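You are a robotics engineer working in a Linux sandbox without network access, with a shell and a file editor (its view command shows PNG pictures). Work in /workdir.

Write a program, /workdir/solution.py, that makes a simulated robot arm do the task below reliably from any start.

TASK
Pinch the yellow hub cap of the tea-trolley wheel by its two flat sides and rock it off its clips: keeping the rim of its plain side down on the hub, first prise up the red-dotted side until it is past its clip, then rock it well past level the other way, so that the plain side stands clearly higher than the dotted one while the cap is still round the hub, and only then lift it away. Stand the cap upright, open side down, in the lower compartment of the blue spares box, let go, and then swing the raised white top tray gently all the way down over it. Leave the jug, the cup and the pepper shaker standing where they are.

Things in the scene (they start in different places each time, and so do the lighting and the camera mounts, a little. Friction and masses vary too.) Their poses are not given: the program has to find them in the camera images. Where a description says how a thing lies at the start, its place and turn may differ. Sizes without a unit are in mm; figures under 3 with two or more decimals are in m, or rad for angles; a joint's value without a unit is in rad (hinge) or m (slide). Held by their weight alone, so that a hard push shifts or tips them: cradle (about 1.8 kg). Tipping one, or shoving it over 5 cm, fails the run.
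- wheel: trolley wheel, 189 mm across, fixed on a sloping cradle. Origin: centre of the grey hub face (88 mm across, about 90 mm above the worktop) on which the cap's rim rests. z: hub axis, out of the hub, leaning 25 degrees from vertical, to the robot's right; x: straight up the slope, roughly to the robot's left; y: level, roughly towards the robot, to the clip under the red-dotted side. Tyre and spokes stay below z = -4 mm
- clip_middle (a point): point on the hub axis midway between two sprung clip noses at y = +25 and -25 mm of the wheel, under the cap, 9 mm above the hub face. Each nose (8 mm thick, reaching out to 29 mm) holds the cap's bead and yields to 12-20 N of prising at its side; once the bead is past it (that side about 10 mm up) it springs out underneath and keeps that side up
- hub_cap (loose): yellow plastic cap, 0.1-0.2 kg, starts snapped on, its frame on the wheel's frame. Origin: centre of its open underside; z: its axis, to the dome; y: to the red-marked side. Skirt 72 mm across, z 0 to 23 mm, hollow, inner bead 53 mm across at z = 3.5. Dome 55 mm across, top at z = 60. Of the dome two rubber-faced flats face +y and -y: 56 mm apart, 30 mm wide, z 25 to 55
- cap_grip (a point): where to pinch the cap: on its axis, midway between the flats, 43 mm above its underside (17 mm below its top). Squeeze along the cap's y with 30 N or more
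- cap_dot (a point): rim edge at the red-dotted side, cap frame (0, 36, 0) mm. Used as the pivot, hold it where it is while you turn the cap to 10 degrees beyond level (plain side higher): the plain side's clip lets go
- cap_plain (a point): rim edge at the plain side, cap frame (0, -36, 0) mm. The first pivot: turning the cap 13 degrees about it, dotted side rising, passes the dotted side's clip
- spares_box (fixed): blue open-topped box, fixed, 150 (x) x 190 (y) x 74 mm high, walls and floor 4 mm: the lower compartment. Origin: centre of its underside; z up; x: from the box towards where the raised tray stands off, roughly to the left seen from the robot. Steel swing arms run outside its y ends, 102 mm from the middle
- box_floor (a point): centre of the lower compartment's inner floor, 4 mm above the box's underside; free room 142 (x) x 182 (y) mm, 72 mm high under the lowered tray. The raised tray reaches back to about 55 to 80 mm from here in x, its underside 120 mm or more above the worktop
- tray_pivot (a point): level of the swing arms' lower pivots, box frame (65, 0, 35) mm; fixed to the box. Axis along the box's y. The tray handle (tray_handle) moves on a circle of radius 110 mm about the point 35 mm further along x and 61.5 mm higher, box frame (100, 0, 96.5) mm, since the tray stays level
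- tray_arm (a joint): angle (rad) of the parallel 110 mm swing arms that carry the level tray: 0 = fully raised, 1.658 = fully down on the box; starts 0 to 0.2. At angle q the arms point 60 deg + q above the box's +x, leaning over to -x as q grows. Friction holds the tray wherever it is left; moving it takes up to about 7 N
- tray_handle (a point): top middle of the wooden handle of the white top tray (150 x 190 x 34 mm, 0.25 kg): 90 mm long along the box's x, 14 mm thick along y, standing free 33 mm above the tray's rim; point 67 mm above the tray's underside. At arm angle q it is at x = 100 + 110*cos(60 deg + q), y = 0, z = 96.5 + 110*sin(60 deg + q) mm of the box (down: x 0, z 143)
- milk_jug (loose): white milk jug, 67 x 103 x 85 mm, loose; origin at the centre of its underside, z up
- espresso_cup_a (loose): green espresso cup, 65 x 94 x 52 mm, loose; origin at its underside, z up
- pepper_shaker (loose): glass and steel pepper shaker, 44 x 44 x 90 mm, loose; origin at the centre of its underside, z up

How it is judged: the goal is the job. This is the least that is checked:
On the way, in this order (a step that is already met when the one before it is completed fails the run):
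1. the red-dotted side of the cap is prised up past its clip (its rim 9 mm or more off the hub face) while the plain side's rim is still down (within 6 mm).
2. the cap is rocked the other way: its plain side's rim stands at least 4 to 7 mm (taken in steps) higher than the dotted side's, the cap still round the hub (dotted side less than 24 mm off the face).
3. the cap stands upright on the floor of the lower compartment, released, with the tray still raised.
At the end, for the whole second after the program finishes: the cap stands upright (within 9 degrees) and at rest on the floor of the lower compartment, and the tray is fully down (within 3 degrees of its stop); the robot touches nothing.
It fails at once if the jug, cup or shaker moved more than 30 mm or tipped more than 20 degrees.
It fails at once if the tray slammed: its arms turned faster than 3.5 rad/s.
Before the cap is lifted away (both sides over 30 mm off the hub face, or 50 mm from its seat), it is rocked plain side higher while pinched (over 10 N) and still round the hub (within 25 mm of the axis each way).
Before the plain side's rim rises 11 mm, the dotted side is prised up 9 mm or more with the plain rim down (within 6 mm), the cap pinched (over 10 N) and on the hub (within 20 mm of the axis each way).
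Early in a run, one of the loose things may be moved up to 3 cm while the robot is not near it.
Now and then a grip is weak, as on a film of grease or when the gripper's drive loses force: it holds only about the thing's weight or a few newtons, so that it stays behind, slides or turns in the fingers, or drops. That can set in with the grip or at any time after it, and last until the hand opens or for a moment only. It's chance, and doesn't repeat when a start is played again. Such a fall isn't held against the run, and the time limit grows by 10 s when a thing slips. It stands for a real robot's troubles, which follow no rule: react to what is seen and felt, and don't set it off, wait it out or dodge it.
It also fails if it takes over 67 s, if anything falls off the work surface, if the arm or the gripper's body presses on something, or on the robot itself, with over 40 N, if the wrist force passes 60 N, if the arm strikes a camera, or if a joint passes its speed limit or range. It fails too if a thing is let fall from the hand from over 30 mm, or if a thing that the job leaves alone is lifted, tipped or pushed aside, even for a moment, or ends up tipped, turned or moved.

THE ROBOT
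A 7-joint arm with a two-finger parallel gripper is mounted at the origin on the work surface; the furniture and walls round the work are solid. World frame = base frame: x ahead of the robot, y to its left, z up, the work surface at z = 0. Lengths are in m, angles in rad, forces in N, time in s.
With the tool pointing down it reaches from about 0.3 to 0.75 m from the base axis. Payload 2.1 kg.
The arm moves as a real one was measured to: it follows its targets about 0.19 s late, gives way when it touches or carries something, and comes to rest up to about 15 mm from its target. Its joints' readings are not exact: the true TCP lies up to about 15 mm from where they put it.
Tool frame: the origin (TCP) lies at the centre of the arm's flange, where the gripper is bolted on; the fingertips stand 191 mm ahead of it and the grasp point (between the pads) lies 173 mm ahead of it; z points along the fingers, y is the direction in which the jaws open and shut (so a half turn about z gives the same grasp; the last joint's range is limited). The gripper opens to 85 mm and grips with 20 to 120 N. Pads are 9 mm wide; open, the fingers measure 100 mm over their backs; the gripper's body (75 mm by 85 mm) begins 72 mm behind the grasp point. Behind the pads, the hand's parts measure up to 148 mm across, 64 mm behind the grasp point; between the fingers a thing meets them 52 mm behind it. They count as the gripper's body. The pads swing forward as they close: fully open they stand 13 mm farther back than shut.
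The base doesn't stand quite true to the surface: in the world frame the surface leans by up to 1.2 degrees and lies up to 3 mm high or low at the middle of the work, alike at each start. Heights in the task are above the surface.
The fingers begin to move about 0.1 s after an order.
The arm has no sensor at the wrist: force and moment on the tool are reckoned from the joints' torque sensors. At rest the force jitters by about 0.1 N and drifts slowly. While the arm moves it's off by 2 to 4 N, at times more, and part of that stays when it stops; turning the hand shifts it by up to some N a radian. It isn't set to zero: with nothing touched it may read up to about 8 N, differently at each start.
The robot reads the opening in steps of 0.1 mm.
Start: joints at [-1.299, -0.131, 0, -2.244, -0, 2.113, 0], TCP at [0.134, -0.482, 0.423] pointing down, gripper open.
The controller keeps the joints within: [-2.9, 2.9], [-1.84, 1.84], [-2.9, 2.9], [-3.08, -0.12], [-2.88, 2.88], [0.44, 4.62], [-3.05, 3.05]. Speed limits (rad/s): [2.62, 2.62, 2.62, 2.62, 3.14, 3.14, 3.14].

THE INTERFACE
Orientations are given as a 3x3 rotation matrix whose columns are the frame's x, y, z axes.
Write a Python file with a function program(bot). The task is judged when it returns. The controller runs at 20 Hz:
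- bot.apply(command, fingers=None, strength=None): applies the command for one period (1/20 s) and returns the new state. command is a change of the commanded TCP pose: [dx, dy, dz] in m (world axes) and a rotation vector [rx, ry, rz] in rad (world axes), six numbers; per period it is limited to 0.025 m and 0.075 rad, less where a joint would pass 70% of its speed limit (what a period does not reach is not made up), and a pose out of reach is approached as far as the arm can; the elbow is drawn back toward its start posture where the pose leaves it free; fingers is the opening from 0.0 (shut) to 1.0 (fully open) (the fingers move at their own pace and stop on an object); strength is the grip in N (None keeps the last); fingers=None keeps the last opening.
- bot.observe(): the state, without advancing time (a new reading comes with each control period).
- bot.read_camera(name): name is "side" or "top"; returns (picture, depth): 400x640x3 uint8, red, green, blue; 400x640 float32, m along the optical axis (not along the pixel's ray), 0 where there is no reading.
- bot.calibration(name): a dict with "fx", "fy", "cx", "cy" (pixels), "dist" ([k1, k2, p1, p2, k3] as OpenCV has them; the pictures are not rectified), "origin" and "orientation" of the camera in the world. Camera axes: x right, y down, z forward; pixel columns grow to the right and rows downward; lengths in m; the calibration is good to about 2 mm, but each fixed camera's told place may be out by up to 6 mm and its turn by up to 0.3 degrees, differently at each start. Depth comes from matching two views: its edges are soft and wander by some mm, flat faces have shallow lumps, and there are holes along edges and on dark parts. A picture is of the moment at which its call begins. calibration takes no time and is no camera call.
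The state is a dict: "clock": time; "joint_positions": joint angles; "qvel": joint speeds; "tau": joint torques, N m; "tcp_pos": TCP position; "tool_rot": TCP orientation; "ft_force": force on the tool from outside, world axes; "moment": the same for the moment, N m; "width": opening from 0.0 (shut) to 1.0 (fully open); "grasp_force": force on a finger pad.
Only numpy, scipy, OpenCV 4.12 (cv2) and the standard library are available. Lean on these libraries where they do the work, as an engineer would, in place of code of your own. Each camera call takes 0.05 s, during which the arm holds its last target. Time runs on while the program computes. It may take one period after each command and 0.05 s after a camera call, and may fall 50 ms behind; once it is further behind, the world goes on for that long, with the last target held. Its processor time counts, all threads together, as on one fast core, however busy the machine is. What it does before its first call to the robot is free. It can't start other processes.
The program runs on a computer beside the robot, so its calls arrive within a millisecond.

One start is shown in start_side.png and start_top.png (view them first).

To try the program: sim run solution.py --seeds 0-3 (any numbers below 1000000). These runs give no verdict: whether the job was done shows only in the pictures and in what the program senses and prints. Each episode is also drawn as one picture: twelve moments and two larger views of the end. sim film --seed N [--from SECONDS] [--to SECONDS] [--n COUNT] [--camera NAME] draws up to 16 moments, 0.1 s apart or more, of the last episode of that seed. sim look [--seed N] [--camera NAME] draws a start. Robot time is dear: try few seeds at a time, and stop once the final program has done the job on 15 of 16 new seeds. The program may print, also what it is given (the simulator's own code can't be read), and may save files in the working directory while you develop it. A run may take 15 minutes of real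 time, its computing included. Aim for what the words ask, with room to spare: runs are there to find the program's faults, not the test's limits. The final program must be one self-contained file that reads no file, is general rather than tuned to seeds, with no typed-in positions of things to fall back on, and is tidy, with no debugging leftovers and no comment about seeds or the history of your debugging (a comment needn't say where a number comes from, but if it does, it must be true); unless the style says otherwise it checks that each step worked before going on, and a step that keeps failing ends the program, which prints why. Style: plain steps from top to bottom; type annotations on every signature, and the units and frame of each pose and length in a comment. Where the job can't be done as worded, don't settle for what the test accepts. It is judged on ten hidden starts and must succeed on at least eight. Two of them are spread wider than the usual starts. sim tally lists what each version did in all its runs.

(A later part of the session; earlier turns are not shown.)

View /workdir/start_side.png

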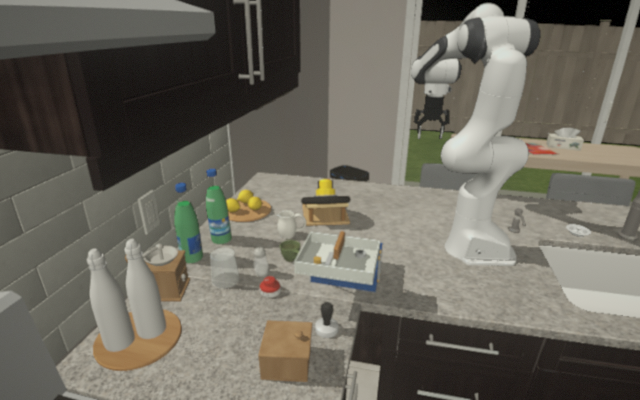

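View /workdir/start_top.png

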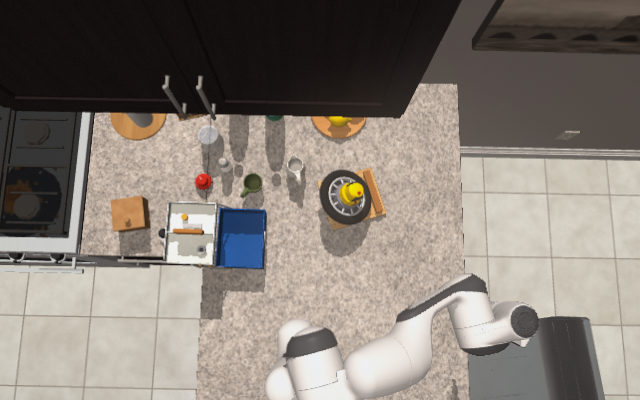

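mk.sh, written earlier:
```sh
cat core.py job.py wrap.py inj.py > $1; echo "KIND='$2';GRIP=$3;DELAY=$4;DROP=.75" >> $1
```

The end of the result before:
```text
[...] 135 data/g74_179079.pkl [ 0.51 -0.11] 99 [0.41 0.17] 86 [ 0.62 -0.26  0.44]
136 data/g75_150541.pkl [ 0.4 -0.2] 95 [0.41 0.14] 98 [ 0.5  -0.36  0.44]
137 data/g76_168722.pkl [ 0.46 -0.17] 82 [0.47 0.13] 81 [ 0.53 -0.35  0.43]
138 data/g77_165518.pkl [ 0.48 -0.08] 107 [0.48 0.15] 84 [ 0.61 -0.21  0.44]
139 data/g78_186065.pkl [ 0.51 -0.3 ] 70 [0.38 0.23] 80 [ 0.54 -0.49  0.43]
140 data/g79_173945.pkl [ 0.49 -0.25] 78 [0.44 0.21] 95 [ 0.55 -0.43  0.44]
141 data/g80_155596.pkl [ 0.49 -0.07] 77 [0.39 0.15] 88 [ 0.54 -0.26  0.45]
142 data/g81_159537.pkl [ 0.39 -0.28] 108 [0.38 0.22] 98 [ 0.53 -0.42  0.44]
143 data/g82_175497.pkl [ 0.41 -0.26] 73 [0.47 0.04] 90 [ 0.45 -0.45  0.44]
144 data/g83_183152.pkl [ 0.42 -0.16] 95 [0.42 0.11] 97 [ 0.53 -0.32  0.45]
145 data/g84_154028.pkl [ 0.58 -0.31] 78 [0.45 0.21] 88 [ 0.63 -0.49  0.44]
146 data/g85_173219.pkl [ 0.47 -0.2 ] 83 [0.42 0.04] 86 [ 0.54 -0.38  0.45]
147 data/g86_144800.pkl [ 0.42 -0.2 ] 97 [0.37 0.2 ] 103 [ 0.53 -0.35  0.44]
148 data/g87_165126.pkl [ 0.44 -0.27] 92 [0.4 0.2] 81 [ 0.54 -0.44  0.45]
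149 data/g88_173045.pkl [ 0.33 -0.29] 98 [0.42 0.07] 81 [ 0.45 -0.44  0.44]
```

```bash
cd /workdir; F="grep -v -e drawn -e moved -e vis -e printed"; sim run dev.py --seeds 134,135,138,145,149 | $F; sh mk.sh d1.py loose 2 2.2; echo LOOSE=30 >> d1.py; sim run d1.py --seeds 300 | $F
```

```bash
cd /workdir; cat solution.py; awk 'length>110' solution.py | wc -l; python3 -m pyflakes solution.py 2>&1 | head
```

```text
seed 134: ran (35.82 s, 0.22 s of it while the program computed)
  peaks (forces smoothed over 0.04 s; joint_speed as a share of its limit): {'wrist_N': 13.3, 'joint_speed': 0.41}
    DBG touch [27.6  2.6 60.4] [-1.8 -2.3  1.4]
    DBG 12.4 felt [17.3 -0.4] [ 1.  -0.3] seen [16.4 -1. ] slip [ 0.  -0.7 -0.8] -0.2
    DBG 16.2 felt [15.1 30.1] [1.5 0.2] seen [18.3 32.1] slip [0.  0.4 2.6] 1.0
    DBG 16.8 felt [26.1 42.3] [-1.3 -1. ] seen [29.  44.5] slip [0.  0.2 2.6] 0.5
    DBG floor [ 0.7 -2.3  2.5]
    DBG stands [-11.2   1.7   4. ] -4.181766272003328
    DBG tray [ -0.8  -4.6 137.6]
    DBG angle 1.6700000000000015
    Done: the cap stands in the box and the tray is down.
    data/r_179079.pkl
seed 135: ran (36.12 s, 0.37 s of it while the program computed)
  peaks (forces smoothed over 0.04 s; joint_speed as a share of its limit): {'wrist_N': 13.0, 'joint_speed': 0.46}
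    DBG touch [21.1 -3.7 61.3] [-4.8  4.4  1.2]
    DBG 12.6 felt [17.4 -0.2] [ 1.  -0.5] seen [15.3 -0.4] slip [ 0.  -1.4 -1.1] -1.5
    DBG 16.4 felt [14.8 29.8] [ 1.8 -0.5] seen [14.1 28.4] slip [ 0.   0.2 -1.1] 0.6
    DBG 17.1 felt [25.4 41.3] [-0.5 -0.7] seen [24.8 40.3] slip [ 0.   0.1 -0.8] 0.4
    DBG floor [ 0.9 -2.1  2.2]
    DBG stands [-12.3   1.7   4. ] -0.3999642468065431
    DBG tray [ -0.4  -4.6 137.5]
    DBG angle 1.6800000000000015
    Done: the cap stands in the box and the tray is down.
    data/r_151516.pkl
seed 138: ran (35.53 s, 0.33 s of it while the program computed)
  peaks (forces smoothed over 0.04 s; joint_speed as a share of its limit): {'wrist_N': 11.2, 'joint_speed': 0.56}
    DBG touch [26.9 -0.8 60.7] [ 0.6  1.9 -3.9]
    DBG 12.2 felt [17.4 -0.3] [ 0.6 -1.1] seen [17.2 -0.9] slip [ 0.  -0.1 -0.4] 0.4
    DBG 15.9 felt [15.1 30.1] [ 1.1 -0.6] seen [15.4 29.1] slip [ 0.   0.3 -0.4] 1.0
    DBG 16.6 felt [25.5 41.7] [-1.4 -1.7] seen [28.3 42. ] slip [0.  1.2 1.6] 2.0
    DBG floor [-0.1 -1.8  2.7]
    DBG stands [-10.4   3.3   4. ] -4.8654944773178865
    DBG tray [ -0.3  -5.9 136.3]
    DBG angle 1.6650000000000014
    Done: the cap stands in the box and the tray is down.
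    data/r_165518.pkl
seed 145: ran (38.03 s, 0.28 s of it while the program computed)
  peaks (forces smoothed over 0.04 s; joint_speed as a share of its limit): {'wrist_N': 12.65, 'joint_speed': 0.28}
    DBG touch [14.8 -2.9 61.2] [-5.9 14.  -2.2]
    DBG 13.4 felt [16.9 -1. ] [1.5 0.3] seen [14.7 -2. ] slip [ 0.  -0.7 -1.6] -1.0
    DBG 17.2 felt [15.  29.9] [2.3 1.3] seen [15.  30.3] slip [ 0.  -0.9  0.2] -0.3
    DBG 17.9 felt [26.7 42.7] [-0.2  0.1] seen [26.5 42.8] slip [ 0.  -1.4 -0.1] -0.2
    DBG floor [-0.2 -1.1  0.8]
    DBG stands [-13.8   6.1   4. ] 3.1473364650805222
    DBG tray [ -2.   -6.2 138.5]
    DBG angle 1.6600000000000015
    Done: the cap stands in the box and the tray is down.
    data/r_154028.pkl
seed 149: ran (34.9 s, 0.25 s of it while the program computed)
  peaks (forces smoothed over 0.04 s; joint_speed as a share of its limit): {'wrist_N': 11.98, 'joint_speed': 0.38}
    DBG touch [20.6 -4.6 61.3] [-6.2  5.9  1.8]
    DBG 11.4 felt [16.9 -0.6] [ 1.  -0.3] seen [17.4 -0.8] slip [ 0.  -0.4  0.1] 0.5
    DBG 15.2 felt [14.9 29.9] [ 1.4 -0.4] seen [14.8 30.2] slip [ 0.  -1.9  0.1] -0.4
    DBG 15.8 felt [24.8 40.5] [-0.4 -0.2] seen [25.  40.7] slip [ 0.  -1.7  0.1] -0.0
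    DBG floor [ 0.6 -2.8  1.8]
    DBG stands [-10.1   2.7   4. ] 8.00773193054957
    DBG tray [ -0.1  -5.5 138. ]
    DBG angle 1.6500000000000015
    Done: the cap stands in the box and the tray is down.
    data/r_173045.pkl
5 run
seed 300: ran (40.2 s, 0.25 s of it while the program computed)
  peaks (forces smoothed over 0.04 s; joint_speed as a share of its limit): {'wrist_N': 9.08, 'joint_speed': 0.3}
    DBG touch [20.8 -3.8 61. ] [-2.6  7.7 -2. ]
    DBG 11.9 felt [16.4 -1.2] [ 1.  -0.7] seen [14.6 -3.1] slip [ 0.  -0.5 -1.9] 0.0
    DBG 15.7 felt [14.8 29.8] [ 2.  -0.7] seen [12.9 27. ] slip [ 0.  -2.1 -2.3] 0.8
    DBG 16.3 felt [25.9 42. ] [-0.9 -1.5] seen [24.1 38.4] slip [ 0.  -2.2 -2.7] 1.5
    DBG floor [-0.3 -2.7  2.6]
    DBG stands [-10.4   2.6   4. ] 9.226936967277116
    INJECT loose 27.9
    Gripping the handle anew: the grip fell to 0 N.
    DBG angle 0.6250000000000007
    DBG tray [  2.2  -4.5 139.2]
    DBG angle 1.6450000000000014
    Done: the cap stands in the box and the tray is down.
    data/r_148651.pkl
1 run
```

```text
"""Rock the hub cap off the trolley wheel, stand it in the spares box and lower the tray.

Units: m, rad, N, s. A pose is a 4x4 matrix and is in the world frame unless its comment says
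otherwise. "World" is the robot's base frame as the top camera sees it; Arm.offset takes the
arm's readings there. The hand frame has the tool's axes and its origin at the grasp point.
"""
from __future__ import annotations

from collections import deque
from typing import Any, Callable, NamedTuple, TypeVar

import cv2
import numpy as np
from scipy.ndimage import map_coordinates
from scipy.optimize import least_squares
from scipy.spatial.transform import Rotation

Array = np.ndarray
Found = TypeVar("Found")

PERIOD = 0.05  # s, one control period
LAG = 5  # periods by which the arm follows its target
GRASP_POINT = 0.173  # m, along tool z from the flange
FULL_OPENING = 0.085  # m

HUB_HEIGHT = 0.090  # m, hub face above the worktop
HUB_LEAN = np.radians(25)  # rad, hub axis from the worktop's normal
RIM_RADIUS = 0.036  # m, cap's skirt
SKIRT_HEIGHT = 0.023  # m, cap z
DOME_TOUCH = 0.027  # m, cap x of the hand when its shut fingertips meet the dome's side
CAP_HEIGHT = 0.060  # m, cap z
CAP_FLATS = 0.056  # m, between the flats along cap y

BOX_HALF = (0.075, 0.095)  # m, box x and y
BOX_HEIGHT = 0.074  # m, box z
BOX_FLOOR = 0.004  # m, box z
HANDLE_THICKNESS = 0.014  # m, box y
TRAY_DOWN = 1.658  # rad, swing arms at their stop

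CAP_GRIP = 0.043  # m, cap z of the pinch
ON_CLIP = 0.0095  # m, wheel z of a rim whose bead rests on top of its clip
CAP_SQUEEZE = 80.0  # N
HANDLE_SQUEEZE = 60.0  # N
PRISE_TILT = np.radians(14)  # rad about wheel x, dotted side up
ROCK_TILT = np.radians(-12)  # rad about wheel x, plain side up
WEAK_SHARE = 0.8  # a pad force under this share of the ordered one is a weak grip
TRIES = 6


class StepFailed(Exception):
    """A step did not work; the message says why."""


class Slipped(StepFailed):
    """The thing in the fingers is no longer held as it was; a new grip may mend that."""


# ---------------------------------------------------------------- geometry

def unit(v: Array) -> Array:
    return v / np.linalg.norm(v, axis=-1, keepdims=True)


def shift(x: float = 0.0, y: float = 0.0, z: float = 0.0) -> Array:
    """Pose that translates by (x, y, z), m."""
    pose = np.eye(4)
    pose[:3, 3] = x, y, z
    return pose


def turn(x: float = 0.0, y: float = 0.0, z: float = 0.0) -> Array:
    """Pose that rotates by the rotation vector (x, y, z), rad."""
    pose = np.eye(4)
    pose[:3, :3] = Rotation.from_rotvec([x, y, z]).as_matrix()
    return pose


def inverse(pose: Array) -> Array:
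    return np.linalg.inv(pose)


def transform(pose: Array, points: Any) -> Array:
    """Points (m) given in the pose's frame, expressed in its parent frame."""
    return np.asarray(points) @ pose[:3, :3].T + pose[:3, 3]


def difference(to: Array, start: Array) -> Array:
    """Translation (m) and rotation vector (rad), in world axes, from one pose to another."""
    spin = Rotation.from_matrix(to[:3, :3] @ start[:3, :3].T).as_rotvec()
    return np.r_[to[:3, 3] - start[:3, 3], spin]


def displaced(pose: Array, change: Array) -> Array:
    """The pose moved by a translation (m) and turned in place by a rotation vector (rad)."""
    moved = turn(*change[3:]) @ pose
    moved[:3, 3] = pose[:3, 3] + change[:3]
    return moved


def ease(u: float) -> float:
    return u * u * (3 - 2 * u)


FACING = turn(y=np.pi)  # hand axes in the frame of a thing that is gripped from above


def handle_point(angle: float) -> Array:
    """Top middle of the tray's handle (m, box frame) at a swing-arm angle (rad)."""
    lean = np.radians(60) + angle
    return np.array([0.100 + 0.110 * np.cos(lean), 0.0, 0.0965 + 0.110 * np.sin(lean)])


# ---------------------------------------------------------------- cameras

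class View:
    """A few averaged pictures from one camera, with its projection."""

    def __init__(self, bot: Any, name: str, frames: int = 2) -> None:
        shots = [bot.read_camera(name) for _ in range(frames)]
        told = bot.calibration(name)
        self.origin = np.asarray(told["origin"])  # m, world
        self.axes = np.asarray(told["orientation"])
        self.matrix = np.array([[told["fx"], 0, told["cx"]], [0, told["fy"], told["cy"]], [0, 0, 1]])
        self.distortion = np.asarray(told["dist"])
        depths = np.array([depth for _, depth in shots])
        self.depth = depths.sum(0) / np.maximum((depths > 0).sum(0), 1)  # m, 0 in holes

        sparse = np.zeros(self.depth.shape, bool)
        sparse[::4, ::4] = self.depth[::4, ::4] > 0
        points = self.points(sparse)
        level = (points[:, 0] > 0.2) & (np.hypot(*points[:, :2].T) < 0.75) & (abs(points[:, 2]) < 0.04)
        self.worktop_points = points[level]  # m, world

        # Take out the light's haze, strength and tint: the worktop becomes an even grey.
        rgb = np.mean([picture for picture, _ in shots], axis=0, dtype=np.float32)
        black = np.percentile(rgb[sparse], 1, axis=0)
        grey = np.percentile(rgb[sparse][level], 60, axis=0)
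        self.rgb = np.maximum((rgb - black) * 170 / (grey - black), 0).astype(np.float32)
        red, green, blue = cv2.split(self.rgb)
        self.hue, saturation, value = cv2.split(cv2.cvtColor(self.rgb, cv2.COLOR_RGB2HSV))
        self.chroma = saturation * value  # unlike saturation, it is not washed out by glare
        self.darkness = -np.log(value + 20)
        self.yellowness = ((red + green) / 2 - blue) / 160
        self.blueness = (blue - red) / (blue + 30)
        self.yellow = (self.hue > 46) & (self.hue < 72) & (self.chroma > 35)

    def project(self, points: Array) -> Array:
        """Pixels (column, row) of world points (m)."""
        local = (np.atleast_2d(points) - self.origin) @ self.axes
        return cv2.projectPoints(local, np.zeros(3), np.zeros(3), self.matrix, self.distortion)[0][:, 0]

    def rays(self, pixels: Array) -> Array:
        """World directions through pixels, scaled to 1 m along the optical axis."""
        flat = cv2.undistortPoints(pixels.reshape(-1, 1, 2).astype(float), self.matrix, self.distortion)
        return np.c_[flat[:, 0], np.ones(len(flat))] @ self.axes.T

    def points(self, mask: Array) -> Array:
        """World points (m) of the masked pixels that have a depth."""
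        rows, columns = np.nonzero(mask & (self.depth > 0))
        if len(rows) == 0:
            return np.empty((0, 3))
        return self.origin + self.rays(np.c_[columns, rows]) * self.depth[rows, columns, None]

    def blobs(self, mask: Array, least_pixels: int) -> list[Array]:
        """Masks of the connected patches of a mask, largest first."""
        _, labels, stats, _ = cv2.connectedComponentsWithStats(mask.astype(np.uint8))
        areas = stats[1:, cv2.CC_STAT_AREA]
        patches = [labels == i + 1 for i in np.argsort(-areas) if areas[i] >= least_pixels]
        return [patch for patch in patches if self.depth[patch].any()]

    def across(self, point: Array) -> Array:
        """Two world directions (rows) square to the line of sight to a point (m, world)."""
        sight = unit(point - self.origin)
        down = unit(np.cross(sight, self.axes[:, 0]))
        return np.array([np.cross(down, sight), down])


class Edge(NamedTuple):
    """A stretch of a thing's outline."""
    image: Array  # falls in value from inside the outline to outside
    points: Array  # m, world
    outward: Array  # world directions that leave the thing at these points


def find_edge(view: View, edge: Edge, reach: float) -> tuple[Array, Array, Array]:
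    """Search `reach` pixels across an edge: pixels found, their normals, and which are distinct."""
    pixels = view.project(edge.points)
    normals = unit(view.project(edge.points + 1e-3 * edge.outward) - pixels)
    steps = np.arange(-reach - 0.75, reach + 0.76, 0.25)
    samples = pixels[:, None] + steps[:, None] * normals[:, None]
    profile = map_coordinates(edge.image, [samples[..., 1], samples[..., 0]], order=1, mode="nearest")
    drop, steps = profile[:, :-6] - profile[:, 6:], steps[3:-3]
    best, contrast = steps[drop.argmax(1)], drop.max(1)
    weight = np.maximum(drop - 0.6 * contrast[:, None], 0) * (abs(steps - best[:, None]) < 1.6)
    offset = (weight * steps).sum(1) / np.maximum(weight.sum(1), 1e-9)
    return pixels + offset[:, None] * normals, normals, (contrast > 0.15) & (abs(best) < reach)


def fit_outline(view: View, outline: Callable[[Array], list[Edge]], guess: Any,
                reaches: tuple[float, ...]) -> tuple[Array, float]:
    """Fit an outline's parameters to the picture; also gives the share of it that matches."""
    values, matched = np.array(guess, float), 0.0
    for reach in reaches:
        found = [find_edge(view, edge, reach) for edge in outline(values)]
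        pixels, normals, distinct = (np.concatenate(part) for part in zip(*found))
        if distinct.sum() < 3 * len(values):
            return values, 0.0

        def misses(trial: Array) -> Array:
            drawn = view.project(np.concatenate([edge.points for edge in outline(trial)]))
            return ((drawn - pixels) * normals).sum(1)[distinct]

        result = least_squares(misses, values, loss="soft_l1", f_scale=0.25 * reach,
                               x_scale="jac", max_nfev=6)
        values, matched = result.x, float((abs(result.fun) < 1.2).sum() / len(distinct))
    return values, matched


def ring_edge(view: View, image: Array, pose: Array, radius: float, z: float,
              degrees: Array, tube: float = 0.0, side: float = 1.0) -> Edge:
    """Outer (side 1) or inner (-1) outline of a ring about the pose's z; lengths in m."""
    angles = np.radians(degrees)
    spokes = np.c_[np.cos(angles), np.sin(angles)] @ pose[:3, :2].T
    centres = transform(pose, [0, 0, z]) + radius * spokes
    outward = unit(np.cross(np.cross(pose[:3, 2], spokes), centres - view.origin))
    outward *= side * np.sign((outward * spokes).sum(1))[:, None]
    return Edge(image, centres + tube * outward, outward)


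def cylinder_edges(view: View, image: Array, pose: Array, radius: float, heights: Array) -> list[Edge]:
    """Both flanks of a cylinder about the pose's z; radius and heights in m."""
    side = unit(np.cross(pose[:3, 2], pose[:3, 3] - view.origin))
    axis = pose[:3, 3] + heights[:, None] * pose[:3, 2]
    return [Edge(image, axis + radius * s * side, np.tile(s * side, (len(axis), 1))) for s in (1, -1)]


def end_edge(view: View, image: Array, pose: Array, radius: float, z: float, end: float,
             hollow: bool = False) -> Edge:
    """Outline of a cylinder's end that faces the pose's +z (end 1) or -z (-1); lengths in m."""
    axis, centre = pose[:3, 2], transform(pose, [0, 0, z])
    side = unit(np.cross(axis, centre - view.origin))
    far_half = end * axis @ (view.origin - centre) > 0 and not hollow
    angles = np.linspace(-0.9, 0.9, 13)[:, None]
    bulge = np.cross(side, axis) * (1 if far_half else -1)
    points = centre + radius * (np.sin(angles) * side + np.cos(angles) * bulge)
    return Edge(image, points, np.tile(end * axis, (len(points), 1)))


def line_edge(image: Array, pose: Array, start: Any, stop: Any, outward: Any, count: int) -> Edge:
    """A straight edge; its ends (m) and outward direction are in the pose's frame."""
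    points = transform(pose, np.linspace(start, stop, count))
    return Edge(image, points, np.tile(pose[:3, :3] @ outward, (count, 1)))


# ---------------------------------------------------------------- finding things

def find_worktop(top: View) -> Array:
    """Pose of the worktop: origin at the robot's base, z its normal."""
    points = top.worktop_points
    design = np.c_[points[:, :2], np.ones(len(points))]
    plane = least_squares(lambda w: design @ w - points[:, 2], np.zeros(3), loss="cauchy", f_scale=0.004).x
    return shift(z=plane[2]) @ turn(x=plane[1], y=-plane[0])


def find_wheel(top: View, worktop: Array) -> Array:
    """Pose of the wheel, from the outlines of its tyre and of the cap seated on it."""
    def pose_of(values: Array) -> Array:  # x, y (m) and turn (rad) on the worktop
        return worktop @ shift(*values[:2], HUB_HEIGHT) @ turn(z=values[2]) @ turn(y=-HUB_LEAN)

    def outline(values: Array) -> list[Edge]:  # radii and heights (m, wheel frame) as they look
        pose = pose_of(values)
        return [ring_edge(top, top.darkness, pose, 0.0804, -0.019, np.arange(0, 360, 4), tube=0.013),
                ring_edge(top, top.darkness, pose, 0.068, -0.011, np.arange(-115, 116, 4), side=-1),
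                ring_edge(top, top.yellowness, pose, 0.025, 0.058, np.arange(130, 231, 5)),
                ring_edge(top, top.yellowness, pose, 0.035, 0.0, np.arange(-70, 71, 5))]

    for patch in top.blobs(top.yellow, 150):
        x, y, z = np.median(transform(inverse(worktop), top.points(patch)), axis=0)
        if HUB_HEIGHT < z < HUB_HEIGHT + CAP_HEIGHT:
            values, matched = fit_outline(top, outline, [x, y, np.pi / 2], (6, 5, 4, 3, 2))
            if matched > 0.6:
                return pose_of(values)
    raise StepFailed("the wheel with its cap is not in the top picture")


def find_box(top: View, worktop: Array) -> Array:
    """Pose of the box, from the outlines of the three walls that the tray leaves in sight."""
    # Per wall, in the box frame (m): ends, outward normal, and the height down to which it shows
    # blue when it faces the camera (a shaded wall is nearly black, so that lies short of its foot).
    half_x, half_y = BOX_HALF
    walls = [((-half_x, -0.085), (-half_x, 0.085), (-1, 0), 0.010),
             ((-0.065, half_y), (0.035, half_y), (0, 1), 0.035),
             ((-0.065, -half_y), (0.035, -half_y), (0, -1), 0.035)]

    def pose_of(values: Array) -> Array:  # x, y (m) and turn (rad) on the worktop
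        return worktop @ shift(*values[:2]) @ turn(z=values[2])

    def outline(values: Array) -> list[Edge]:
        pose = pose_of(values)
        camera = transform(inverse(pose), top.origin)  # m, box frame
        edges = []
        for start, stop, normal, foot in walls:
            z = foot if (camera[:2] - start) @ normal > 0 else BOX_HEIGHT
            edges.append(line_edge(top.blueness, pose, (*start, z), (*stop, z), (*normal, 0), 30))
        return edges

    for patch in top.blobs(top.blueness > 0.3, 800):
        points = transform(inverse(worktop), top.points(patch))
        if abs(np.median(points[:, 2])) < BOX_HEIGHT:
            (x, y), _, degrees = cv2.minAreaRect(points[:, :2].astype(np.float32))
            heading = np.radians((degrees + 45) % 90 + 45)
            values, matched = fit_outline(top, outline, [x, y, heading], (8, 5, 3, 2))
            if matched > 0.6:
                return pose_of(values)
    raise StepFailed("the blue box is not in the top picture")


def find_tray_angle(view: View, box: Array) -> float | None:
    """Angle (rad) of the swing arms, from where the wooden handle shows on its circle."""
< truncated lines 320-513 >
...loat) -> None:
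        """Grip a thing of known thickness (m) with a force (N), and watch the grip from then on."""
        self.fingers(0.0, squeeze)
        self.hold(0.4 + max(self.opening - thickness, 0) / 0.15, SOFT)
        if abs(self.opening - thickness) > 0.007:
            raise Slipped(f"the fingers stopped {self.opening * 1000:.0f} mm apart")
        self.watch_grip(thickness - 0.008, WEAK_SHARE * squeeze)


# ---------------------------------------------------------------- the job

class Scene(NamedTuple):
    worktop: Array  # pose
    wheel: Array  # pose
    seat: Array  # pose of the seated cap as the side camera sees it
    box: Array  # pose
    tray_angle: float  # rad, at the start


def cap_range(side: View, cap: Array) -> float:
    """Depth (m) of the middle of a cap in the side picture."""
    column, row = side.project(transform(cap, [0, 0, 0.025]))[0].round().astype(int)
    return float(np.median(side.depth[row - 4:row + 5, column - 4:column + 5]))


def survey_and_approach(bot: Any, arm: Arm) -> tuple[Scene, View]:
    """Find the things and bring the hand over the cap; also gives the side view from there."""
    clear = arm.goal
    for _ in range(TRIES):
        top, before = View(bot, "top"), View(bot, "side")
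        worktop = find_worktop(top)
        wheel, box = find_wheel(top, worktop), find_box(top, worktop)
        tray_angle = find_tray_angle(top, box)
        if tray_angle is None:
            raise StepFailed("the tray's handle is not in the top picture")
        first_seat, _ = see_cap(before, wheel)
        arm.move(wheel @ shift(0.03, 0, 0.11) @ FACING, 0.25)
        arm.settle(0.006)
        side = View(bot, "side")
        seat, matched = see_cap(side, wheel)
        moved = np.linalg.norm((seat - first_seat)[:3, 3]) + abs(cap_range(side, seat) - cap_range(before, seat))
        if matched > 0.6 and moved < 0.01:
            return Scene(worktop, wheel, seat, box, tray_angle), side
        arm.move(clear, 0.25)
        arm.hold(0.3)
    raise StepFailed("the side camera does not see the cap staying in one place")


def register_hand(arm: Arm, scene: Scene, side: View) -> None:
    """Take out the error between the arm's readings and the cameras: across the side camera's
    line of sight from its picture, and along it by touching the dome with the shut fingers."""
    wheel = scene.wheel
    arm.correct(see_hand(side, arm.hand) - (scene.seat - wheel)[:3, 3])
    arm.fingers(0.0, 20.0)
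    arm.move(wheel @ shift(0.056, 0, 0.095) @ FACING, 0.1)
    arm.move(wheel @ shift(0.056, 0, 0.062) @ FACING, 0.06)
    arm.settle(0.005)
    touch = inverse(wheel) @ arm.feel(-wheel[:3, 0], 0.07, most=3.5)  # wheel frame
    sight = wheel[:3, 3] - side.origin
    arm.correct((DOME_TOUCH - touch[0, 3]) * sight / (sight @ wheel[:3, 0]))
    arm.move(wheel @ shift(0.042, 0, 0.066) @ FACING, 0.1)
    arm.move(wheel @ shift(0.040, 0, 0.095) @ FACING, 0.1)
    arm.fingers(FULL_OPENING)
    arm.move(wheel @ shift(0, 0, 0.09) @ FACING, 0.07)


def look_at_cap(bot: Any, scene: Scene, expected: Array) -> Array | None:
    """Pose of the cap on or over the hub, if it is seen there. Both poses are in the wheel frame."""
    side = View(bot, "side", 1)
    seen, matched = see_cap(side, scene.seat @ expected)
    if matched < 0.6:
        return None
    cap = inverse(scene.seat) @ seen
    sight = transform(inverse(scene.seat), side.origin)  # m, wheel frame
    return shift(*sight * (expected[0, 3] - cap[0, 3]) / sight[0]) @ cap


def rim_heights(cap: Array) -> Array:
    """Heights (m) of the dotted and the plain rim over the hub face; cap pose in the wheel frame."""
    return transform(cap, [[0, RIM_RADIUS, 0], [0, -RIM_RADIUS, 0]])[:, 2]


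def check_held_cap(bot: Any, arm: Arm, scene: Scene, held: Array) -> Array:
    """Check that the cap has gone with the hand (`held`: hand pose in the cap frame), and give
    its rim heights (m)."""
    felt = inverse(scene.wheel) @ arm.hand @ inverse(held)  # wheel frame
    seen = look_at_cap(bot, scene, felt)
    if seen is None:
        raise Slipped("the cap is not seen in the fingers")
    slip = difference(seen, felt)
    if abs(slip[2]) > 0.005 or abs(slip[3]) > np.radians(6) or min(rim_heights(felt)) < -0.0035:
        raise Slipped("the cap has shifted in the fingers")
    return rim_heights(shift(z=slip[2] / 2) @ felt)  # midway between felt and seen


def grip_cap(arm: Arm, cap: Array) -> Array:
    """Pinch the cap, which has the given pose, by its flats; gives the hand pose in the cap frame."""
    arm.move(cap @ shift(z=CAP_GRIP) @ FACING, 0.05)
    arm.settle(0.002)
    arm.pinch(CAP_FLATS, CAP_SQUEEZE)
    return inverse(cap) @ arm.hand


def tilt_cap(arm: Arm, wheel: Array, held: Array, rim_y: float, rim_height: float, tilt: float) -> None:
    """Turn the held cap to a tilt (rad about wheel x) about its rim point at cap y = rim_y (m),
    keeping that point at a height (m, wheel z). Below zero, the arm gives way and presses lightly."""
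    servo = FIRM if rim_height > 0 else SOFT
    start = inverse(wheel) @ arm.hand @ inverse(held)  # wheel frame
    start_tilt = difference(start, np.eye(4))[3]
    x, y, z = transform(start, [0, rim_y, 0])

    def path(u: float) -> Array:
        pivot = shift(x, y, z + (rim_height - z) * min(1.0, 5 * u))
        return wheel @ pivot @ turn(x=start_tilt + u * (tilt - start_tilt)) @ shift(y=-rim_y) @ held

    arm.follow(path, 0.7 + abs(tilt - start_tilt) / np.radians(10), servo)
    arm.hold(0.4, servo)


def prise_dotted_side(bot: Any, arm: Arm, scene: Scene, held: Array) -> None:
    """Press the plain rim lightly on the hub and turn the dotted side up past its clip."""
    tilt_cap(arm, scene.wheel, held, -RIM_RADIUS, -0.008, PRISE_TILT)
    dotted, plain = check_held_cap(bot, arm, scene, held)
    if dotted < 0.012 or plain > 0.004:
        raise Slipped("the dotted side did not come up with the plain side down")


def rock_plain_side(bot: Any, arm: Arm, scene: Scene, held: Array) -> None:
    """Keep the dotted rim where it is and turn the cap past level, plain side up."""
    tilt_cap(arm, scene.wheel, held, RIM_RADIUS, 0.015, ROCK_TILT)
    dotted, plain = check_held_cap(bot, arm, scene, held)
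    if plain - dotted < 0.010 or dotted > 0.022:
        raise Slipped("the plain side did not come up over the dotted one")


def start_lift(bot: Any, arm: Arm, scene: Scene, held: Array) -> None:
    """Lift a little and check that the cap comes along."""
    arm.move(shift(*0.014 * scene.wheel[:3, 2]) @ arm.goal, 0.04)
    arm.hold(0.25)
    check_held_cap(bot, arm, scene, held)


def regrip_propped_cap(bot: Any, arm: Arm, scene: Scene, held: Array, plain_down: bool) -> Array:
    """Renew the grip on a cap that is past a clip; gives the new hand pose in the cap frame.

    Let go, such a cap tumbles down the slope. So it is rested on the clips and pressed, and
    the fingers open only so far that their tips slide down to the skirt and pin it there.
    """
    wheel = scene.wheel
    rim_y, height, tilt = (-RIM_RADIUS, 0.0, np.radians(8)) if plain_down else (RIM_RADIUS, ON_CLIP, 0.0)
    rest = shift(0, rim_y, height) @ turn(x=tilt) @ shift(y=-rim_y)  # cap pose, wheel frame
    tilt_cap(arm, wheel, held, rim_y, height, tilt)
    free_trim = arm.trim
    sideways = wheel[:3, :2] @ wheel[:3, :2].T  # held along the hub face, giving way along its axis
    arm.move(shift(*-0.02 * wheel[:3, 2]) @ arm.goal, 0.03, sideways)
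    arm.hold(0.3, sideways)
    slid = (inverse(wheel @ rest) @ arm.hand)[2, 3] < CAP_GRIP - 0.0025
    if slid or arm.state["grasp_force"] < WEAK_SHARE * CAP_SQUEEZE:
        for slack in (0.001, 0.008):  # m
            arm.fingers(CAP_FLATS + slack)
            arm.hold(0.25, SOFT)
        arm.pinch(CAP_FLATS, CAP_SQUEEZE)
    arm.trim = free_trim
    arm.watch_grip(CAP_FLATS - 0.008, max(12.0, WEAK_SHARE * arm.state["grasp_force"]))
    cap = look_at_cap(bot, scene, rest)
    if cap is None:
        raise StepFailed("the cap has left the hub and the fingers")
    felt = inverse(wheel) @ arm.hand @ inverse(held)
    return shift(z=felt[2, 3] - cap[2, 3]) @ held


def take_cap_off(bot: Any, arm: Arm, scene: Scene) -> Array:
    """Rock the cap off its clips, gripping anew if it slips; gives the hand pose in the cap frame."""
    held = shift(z=CAP_GRIP) @ FACING
    clipped, plain_down, prised = True, True, False
    for _ in range(TRIES):
        try:
            if clipped:
                held, prised = grip_cap(arm, scene.wheel), False
            else:
                held = regrip_propped_cap(bot, arm, scene, held, plain_down)
            if not prised:
                prise_dotted_side(bot, arm, scene, held)
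                prised = True
            rock_plain_side(bot, arm, scene, held)
            start_lift(bot, arm, scene, held)
            return held
        except Slipped as slip:
            print(f"Gripping the cap anew: {slip}.")
        arm.watch_grip()
        arm.hold(0.25, SOFT)
        cap = look_at_cap(bot, scene, inverse(scene.wheel) @ arm.hand @ inverse(held))
        if cap is None:
            raise StepFailed("the cap has left the hub and the fingers")
        dotted, plain = rim_heights(cap)
        clipped, plain_down = max(dotted, plain) < 0.006, plain < 0.005
        if clipped:
            arm.move(scene.wheel @ held, 0.03, SOFT)
            arm.hold(0.2, SOFT)
            arm.release(FULL_OPENING)
    raise StepFailed("the cap keeps slipping on the hub")


def set_cap_in_box(arm: Arm, box: Array, held: Array, lift: Array) -> None:
    """Lift the cap by `lift` (m, world), carry it over, stand it on the box's floor and let go."""
    arm.watch_grip(CAP_FLATS - 0.012)  # in the air no new grip can be taken, so only a fall counts
    spot = box @ shift(-0.004, 0, BOX_FLOOR)  # cap pose, a little clear of the raised tray
    arm.move(shift(*lift) @ arm.goal, 0.1)
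    arm.move(spot @ shift(z=0.14) @ held, 0.22)
    arm.move(spot @ shift(z=0.022) @ held, 0.12)
    arm.hold(0.2)
    touch = arm.feel(-spot[:3, 2], 0.065, most=6.0)
    height = (inverse(spot) @ touch @ inverse(held))[2, 3]  # m
    if height > 0.03:
        raise StepFailed("the cap came to rest above the box's floor")
    arm.release(FULL_OPENING)


def look_from_above(bot: Any, arm: Arm, box: Array, find: Callable[[View], Found | None]) -> Found | None:
    """Raise the hand, take it out of the top camera's way and look for something. If the arm may
    still hide it, look again from the box's other side."""
    height = 0.255  # m, box z of the hand: clear of the raised tray's handle
    rise = max(height - transform(inverse(box), arm.goal[:3, 3])[2], 0.0)
    arm.move(shift(*rise * box[:3, 2]) @ arm.goal, 0.22)
    for aside in (0.25, -0.3):  # m, box x
        arm.move(box @ shift(aside, 0.03, height) @ FACING, 0.22)
        arm.hold(0.25)
        found = find(View(bot, "top"))
        if found is not None:
            return found
    return None


def pick_up_cap(arm: Arm, worktop: Array, cap: Array) -> Array:
    """Pick the cap up from where it stands on the worktop; gives the hand pose in the cap frame."""
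    x, y, _ = transform(inverse(worktop), cap[:3, 3])  # m, worktop frame
    heading = difference(cap, worktop)[5]  # rad
    heading = (heading - np.pi / 4) % np.pi + np.pi / 4  # of two equal grips, the one the wrist reaches
    cap = worktop @ shift(x, y) @ turn(z=heading)
    arm.move(cap @ shift(z=0.25) @ FACING, 0.25)
    arm.move(cap @ shift(z=0.1) @ FACING, 0.15)
    arm.settle(0.004)
    for _ in range(TRIES):
        try:
            held = grip_cap(arm, cap)
            arm.move(cap @ shift(z=0.012) @ held, 0.025)
            return held
        except Slipped as slip:
            print(f"Gripping the fallen cap anew: {slip}.")
            arm.release(FULL_OPENING)
    raise StepFailed("the fallen cap keeps slipping")


def stow_cap(bot: Any, arm: Arm, scene: Scene, held: Array) -> None:
    """Get the held cap standing in the box, picking it up again if it falls and stays upright."""
    box = scene.box
    lift = 0.035 * scene.wheel[:3, 2]  # m, world
    for _ in range(TRIES):
        try:
            set_cap_in_box(arm, box, held, lift)
        except Slipped as slip:
            print(f"The cap is out of the hand: {slip}.")
            arm.fingers(FULL_OPENING)
        cap = look_from_above(bot, arm, box, lambda top: find_standing_cap(top, box @ shift(z=BOX_FLOOR)))
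        if cap is None:
            raise StepFailed("the cap is not seen standing upright, in the box or on the worktop")
        if np.all(abs(transform(inverse(box), cap[:3, 3])[:2]) < BOX_HALF):
            return
        held = pick_up_cap(arm, scene.worktop, cap)
        lift = 0.13 * box[:3, 2]
    raise StepFailed("the cap keeps falling")


def handle_grip(box: Array, angle: float) -> Array:
    """Hand pose at a swing-arm angle (rad), with the fingertips about 22 mm down the handle."""
    return box @ shift(*handle_point(angle)) @ shift(z=-0.004) @ FACING


def swing_tray(arm: Arm, box: Array, angle: float) -> None:
    """Pinch the handle, swing the tray down from an angle (rad) and press it on its stop."""
    nearly_down = max(TRAY_DOWN - 0.1, angle)  # rad
    swing = nearly_down - angle
    arm.pinch(HANDLE_THICKNESS, HANDLE_SQUEEZE)
    arm.follow(lambda u: handle_grip(box, angle + u * swing), 0.5 + swing / 0.5, SOFT)
    arm.hold(0.2, SOFT)
    onward = box[:3, :3] @ unit(handle_point(TRAY_DOWN) - handle_point(TRAY_DOWN - 0.1))
    arm.feel(onward, 0.06, most=18.0, least=7.0)
    arm.hold(0.3, SOFT)


def lower_tray(bot: Any, arm: Arm, scene: Scene) -> None:
    """Swing the tray down until it is both felt and seen to be at its stop."""
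    box, angle = scene.box, scene.tray_angle
    opening = 0.06  # m
    for _ in range(TRIES):
        arm.fingers(opening)
        arm.move(box @ shift(handle_point(angle)[0], 0, 0.25) @ FACING, 0.2)
        arm.move(handle_grip(box, angle), 0.08)
        arm.settle(0.004)
        try:
            swing_tray(arm, box, angle)
            felt_stop = True
        except StepFailed as failure:
            print(f"Gripping the handle anew: {failure}.")
            felt_stop = False
        arm.release(opening)
        angle = look_from_above(bot, arm, box, lambda top: find_tray_angle(top, box))
        if angle is None:
            raise StepFailed("the tray's handle is no longer seen")
        if felt_stop and angle > TRAY_DOWN - 0.15:
            return
    raise StepFailed("the tray does not go down")


def program(bot: Any) -> None:
    arm = Arm(bot)
    try:
        scene, side = survey_and_approach(bot, arm)
        register_hand(arm, scene, side)
        held = take_cap_off(bot, arm, scene)
        stow_cap(bot, arm, scene, held)
        lower_tray(bot, arm, scene)
    except StepFailed as failure:
        print(f"Stopped: {failure}.")
    else:
        print("Done: the cap stands in the box and the tray is down.")
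3
```

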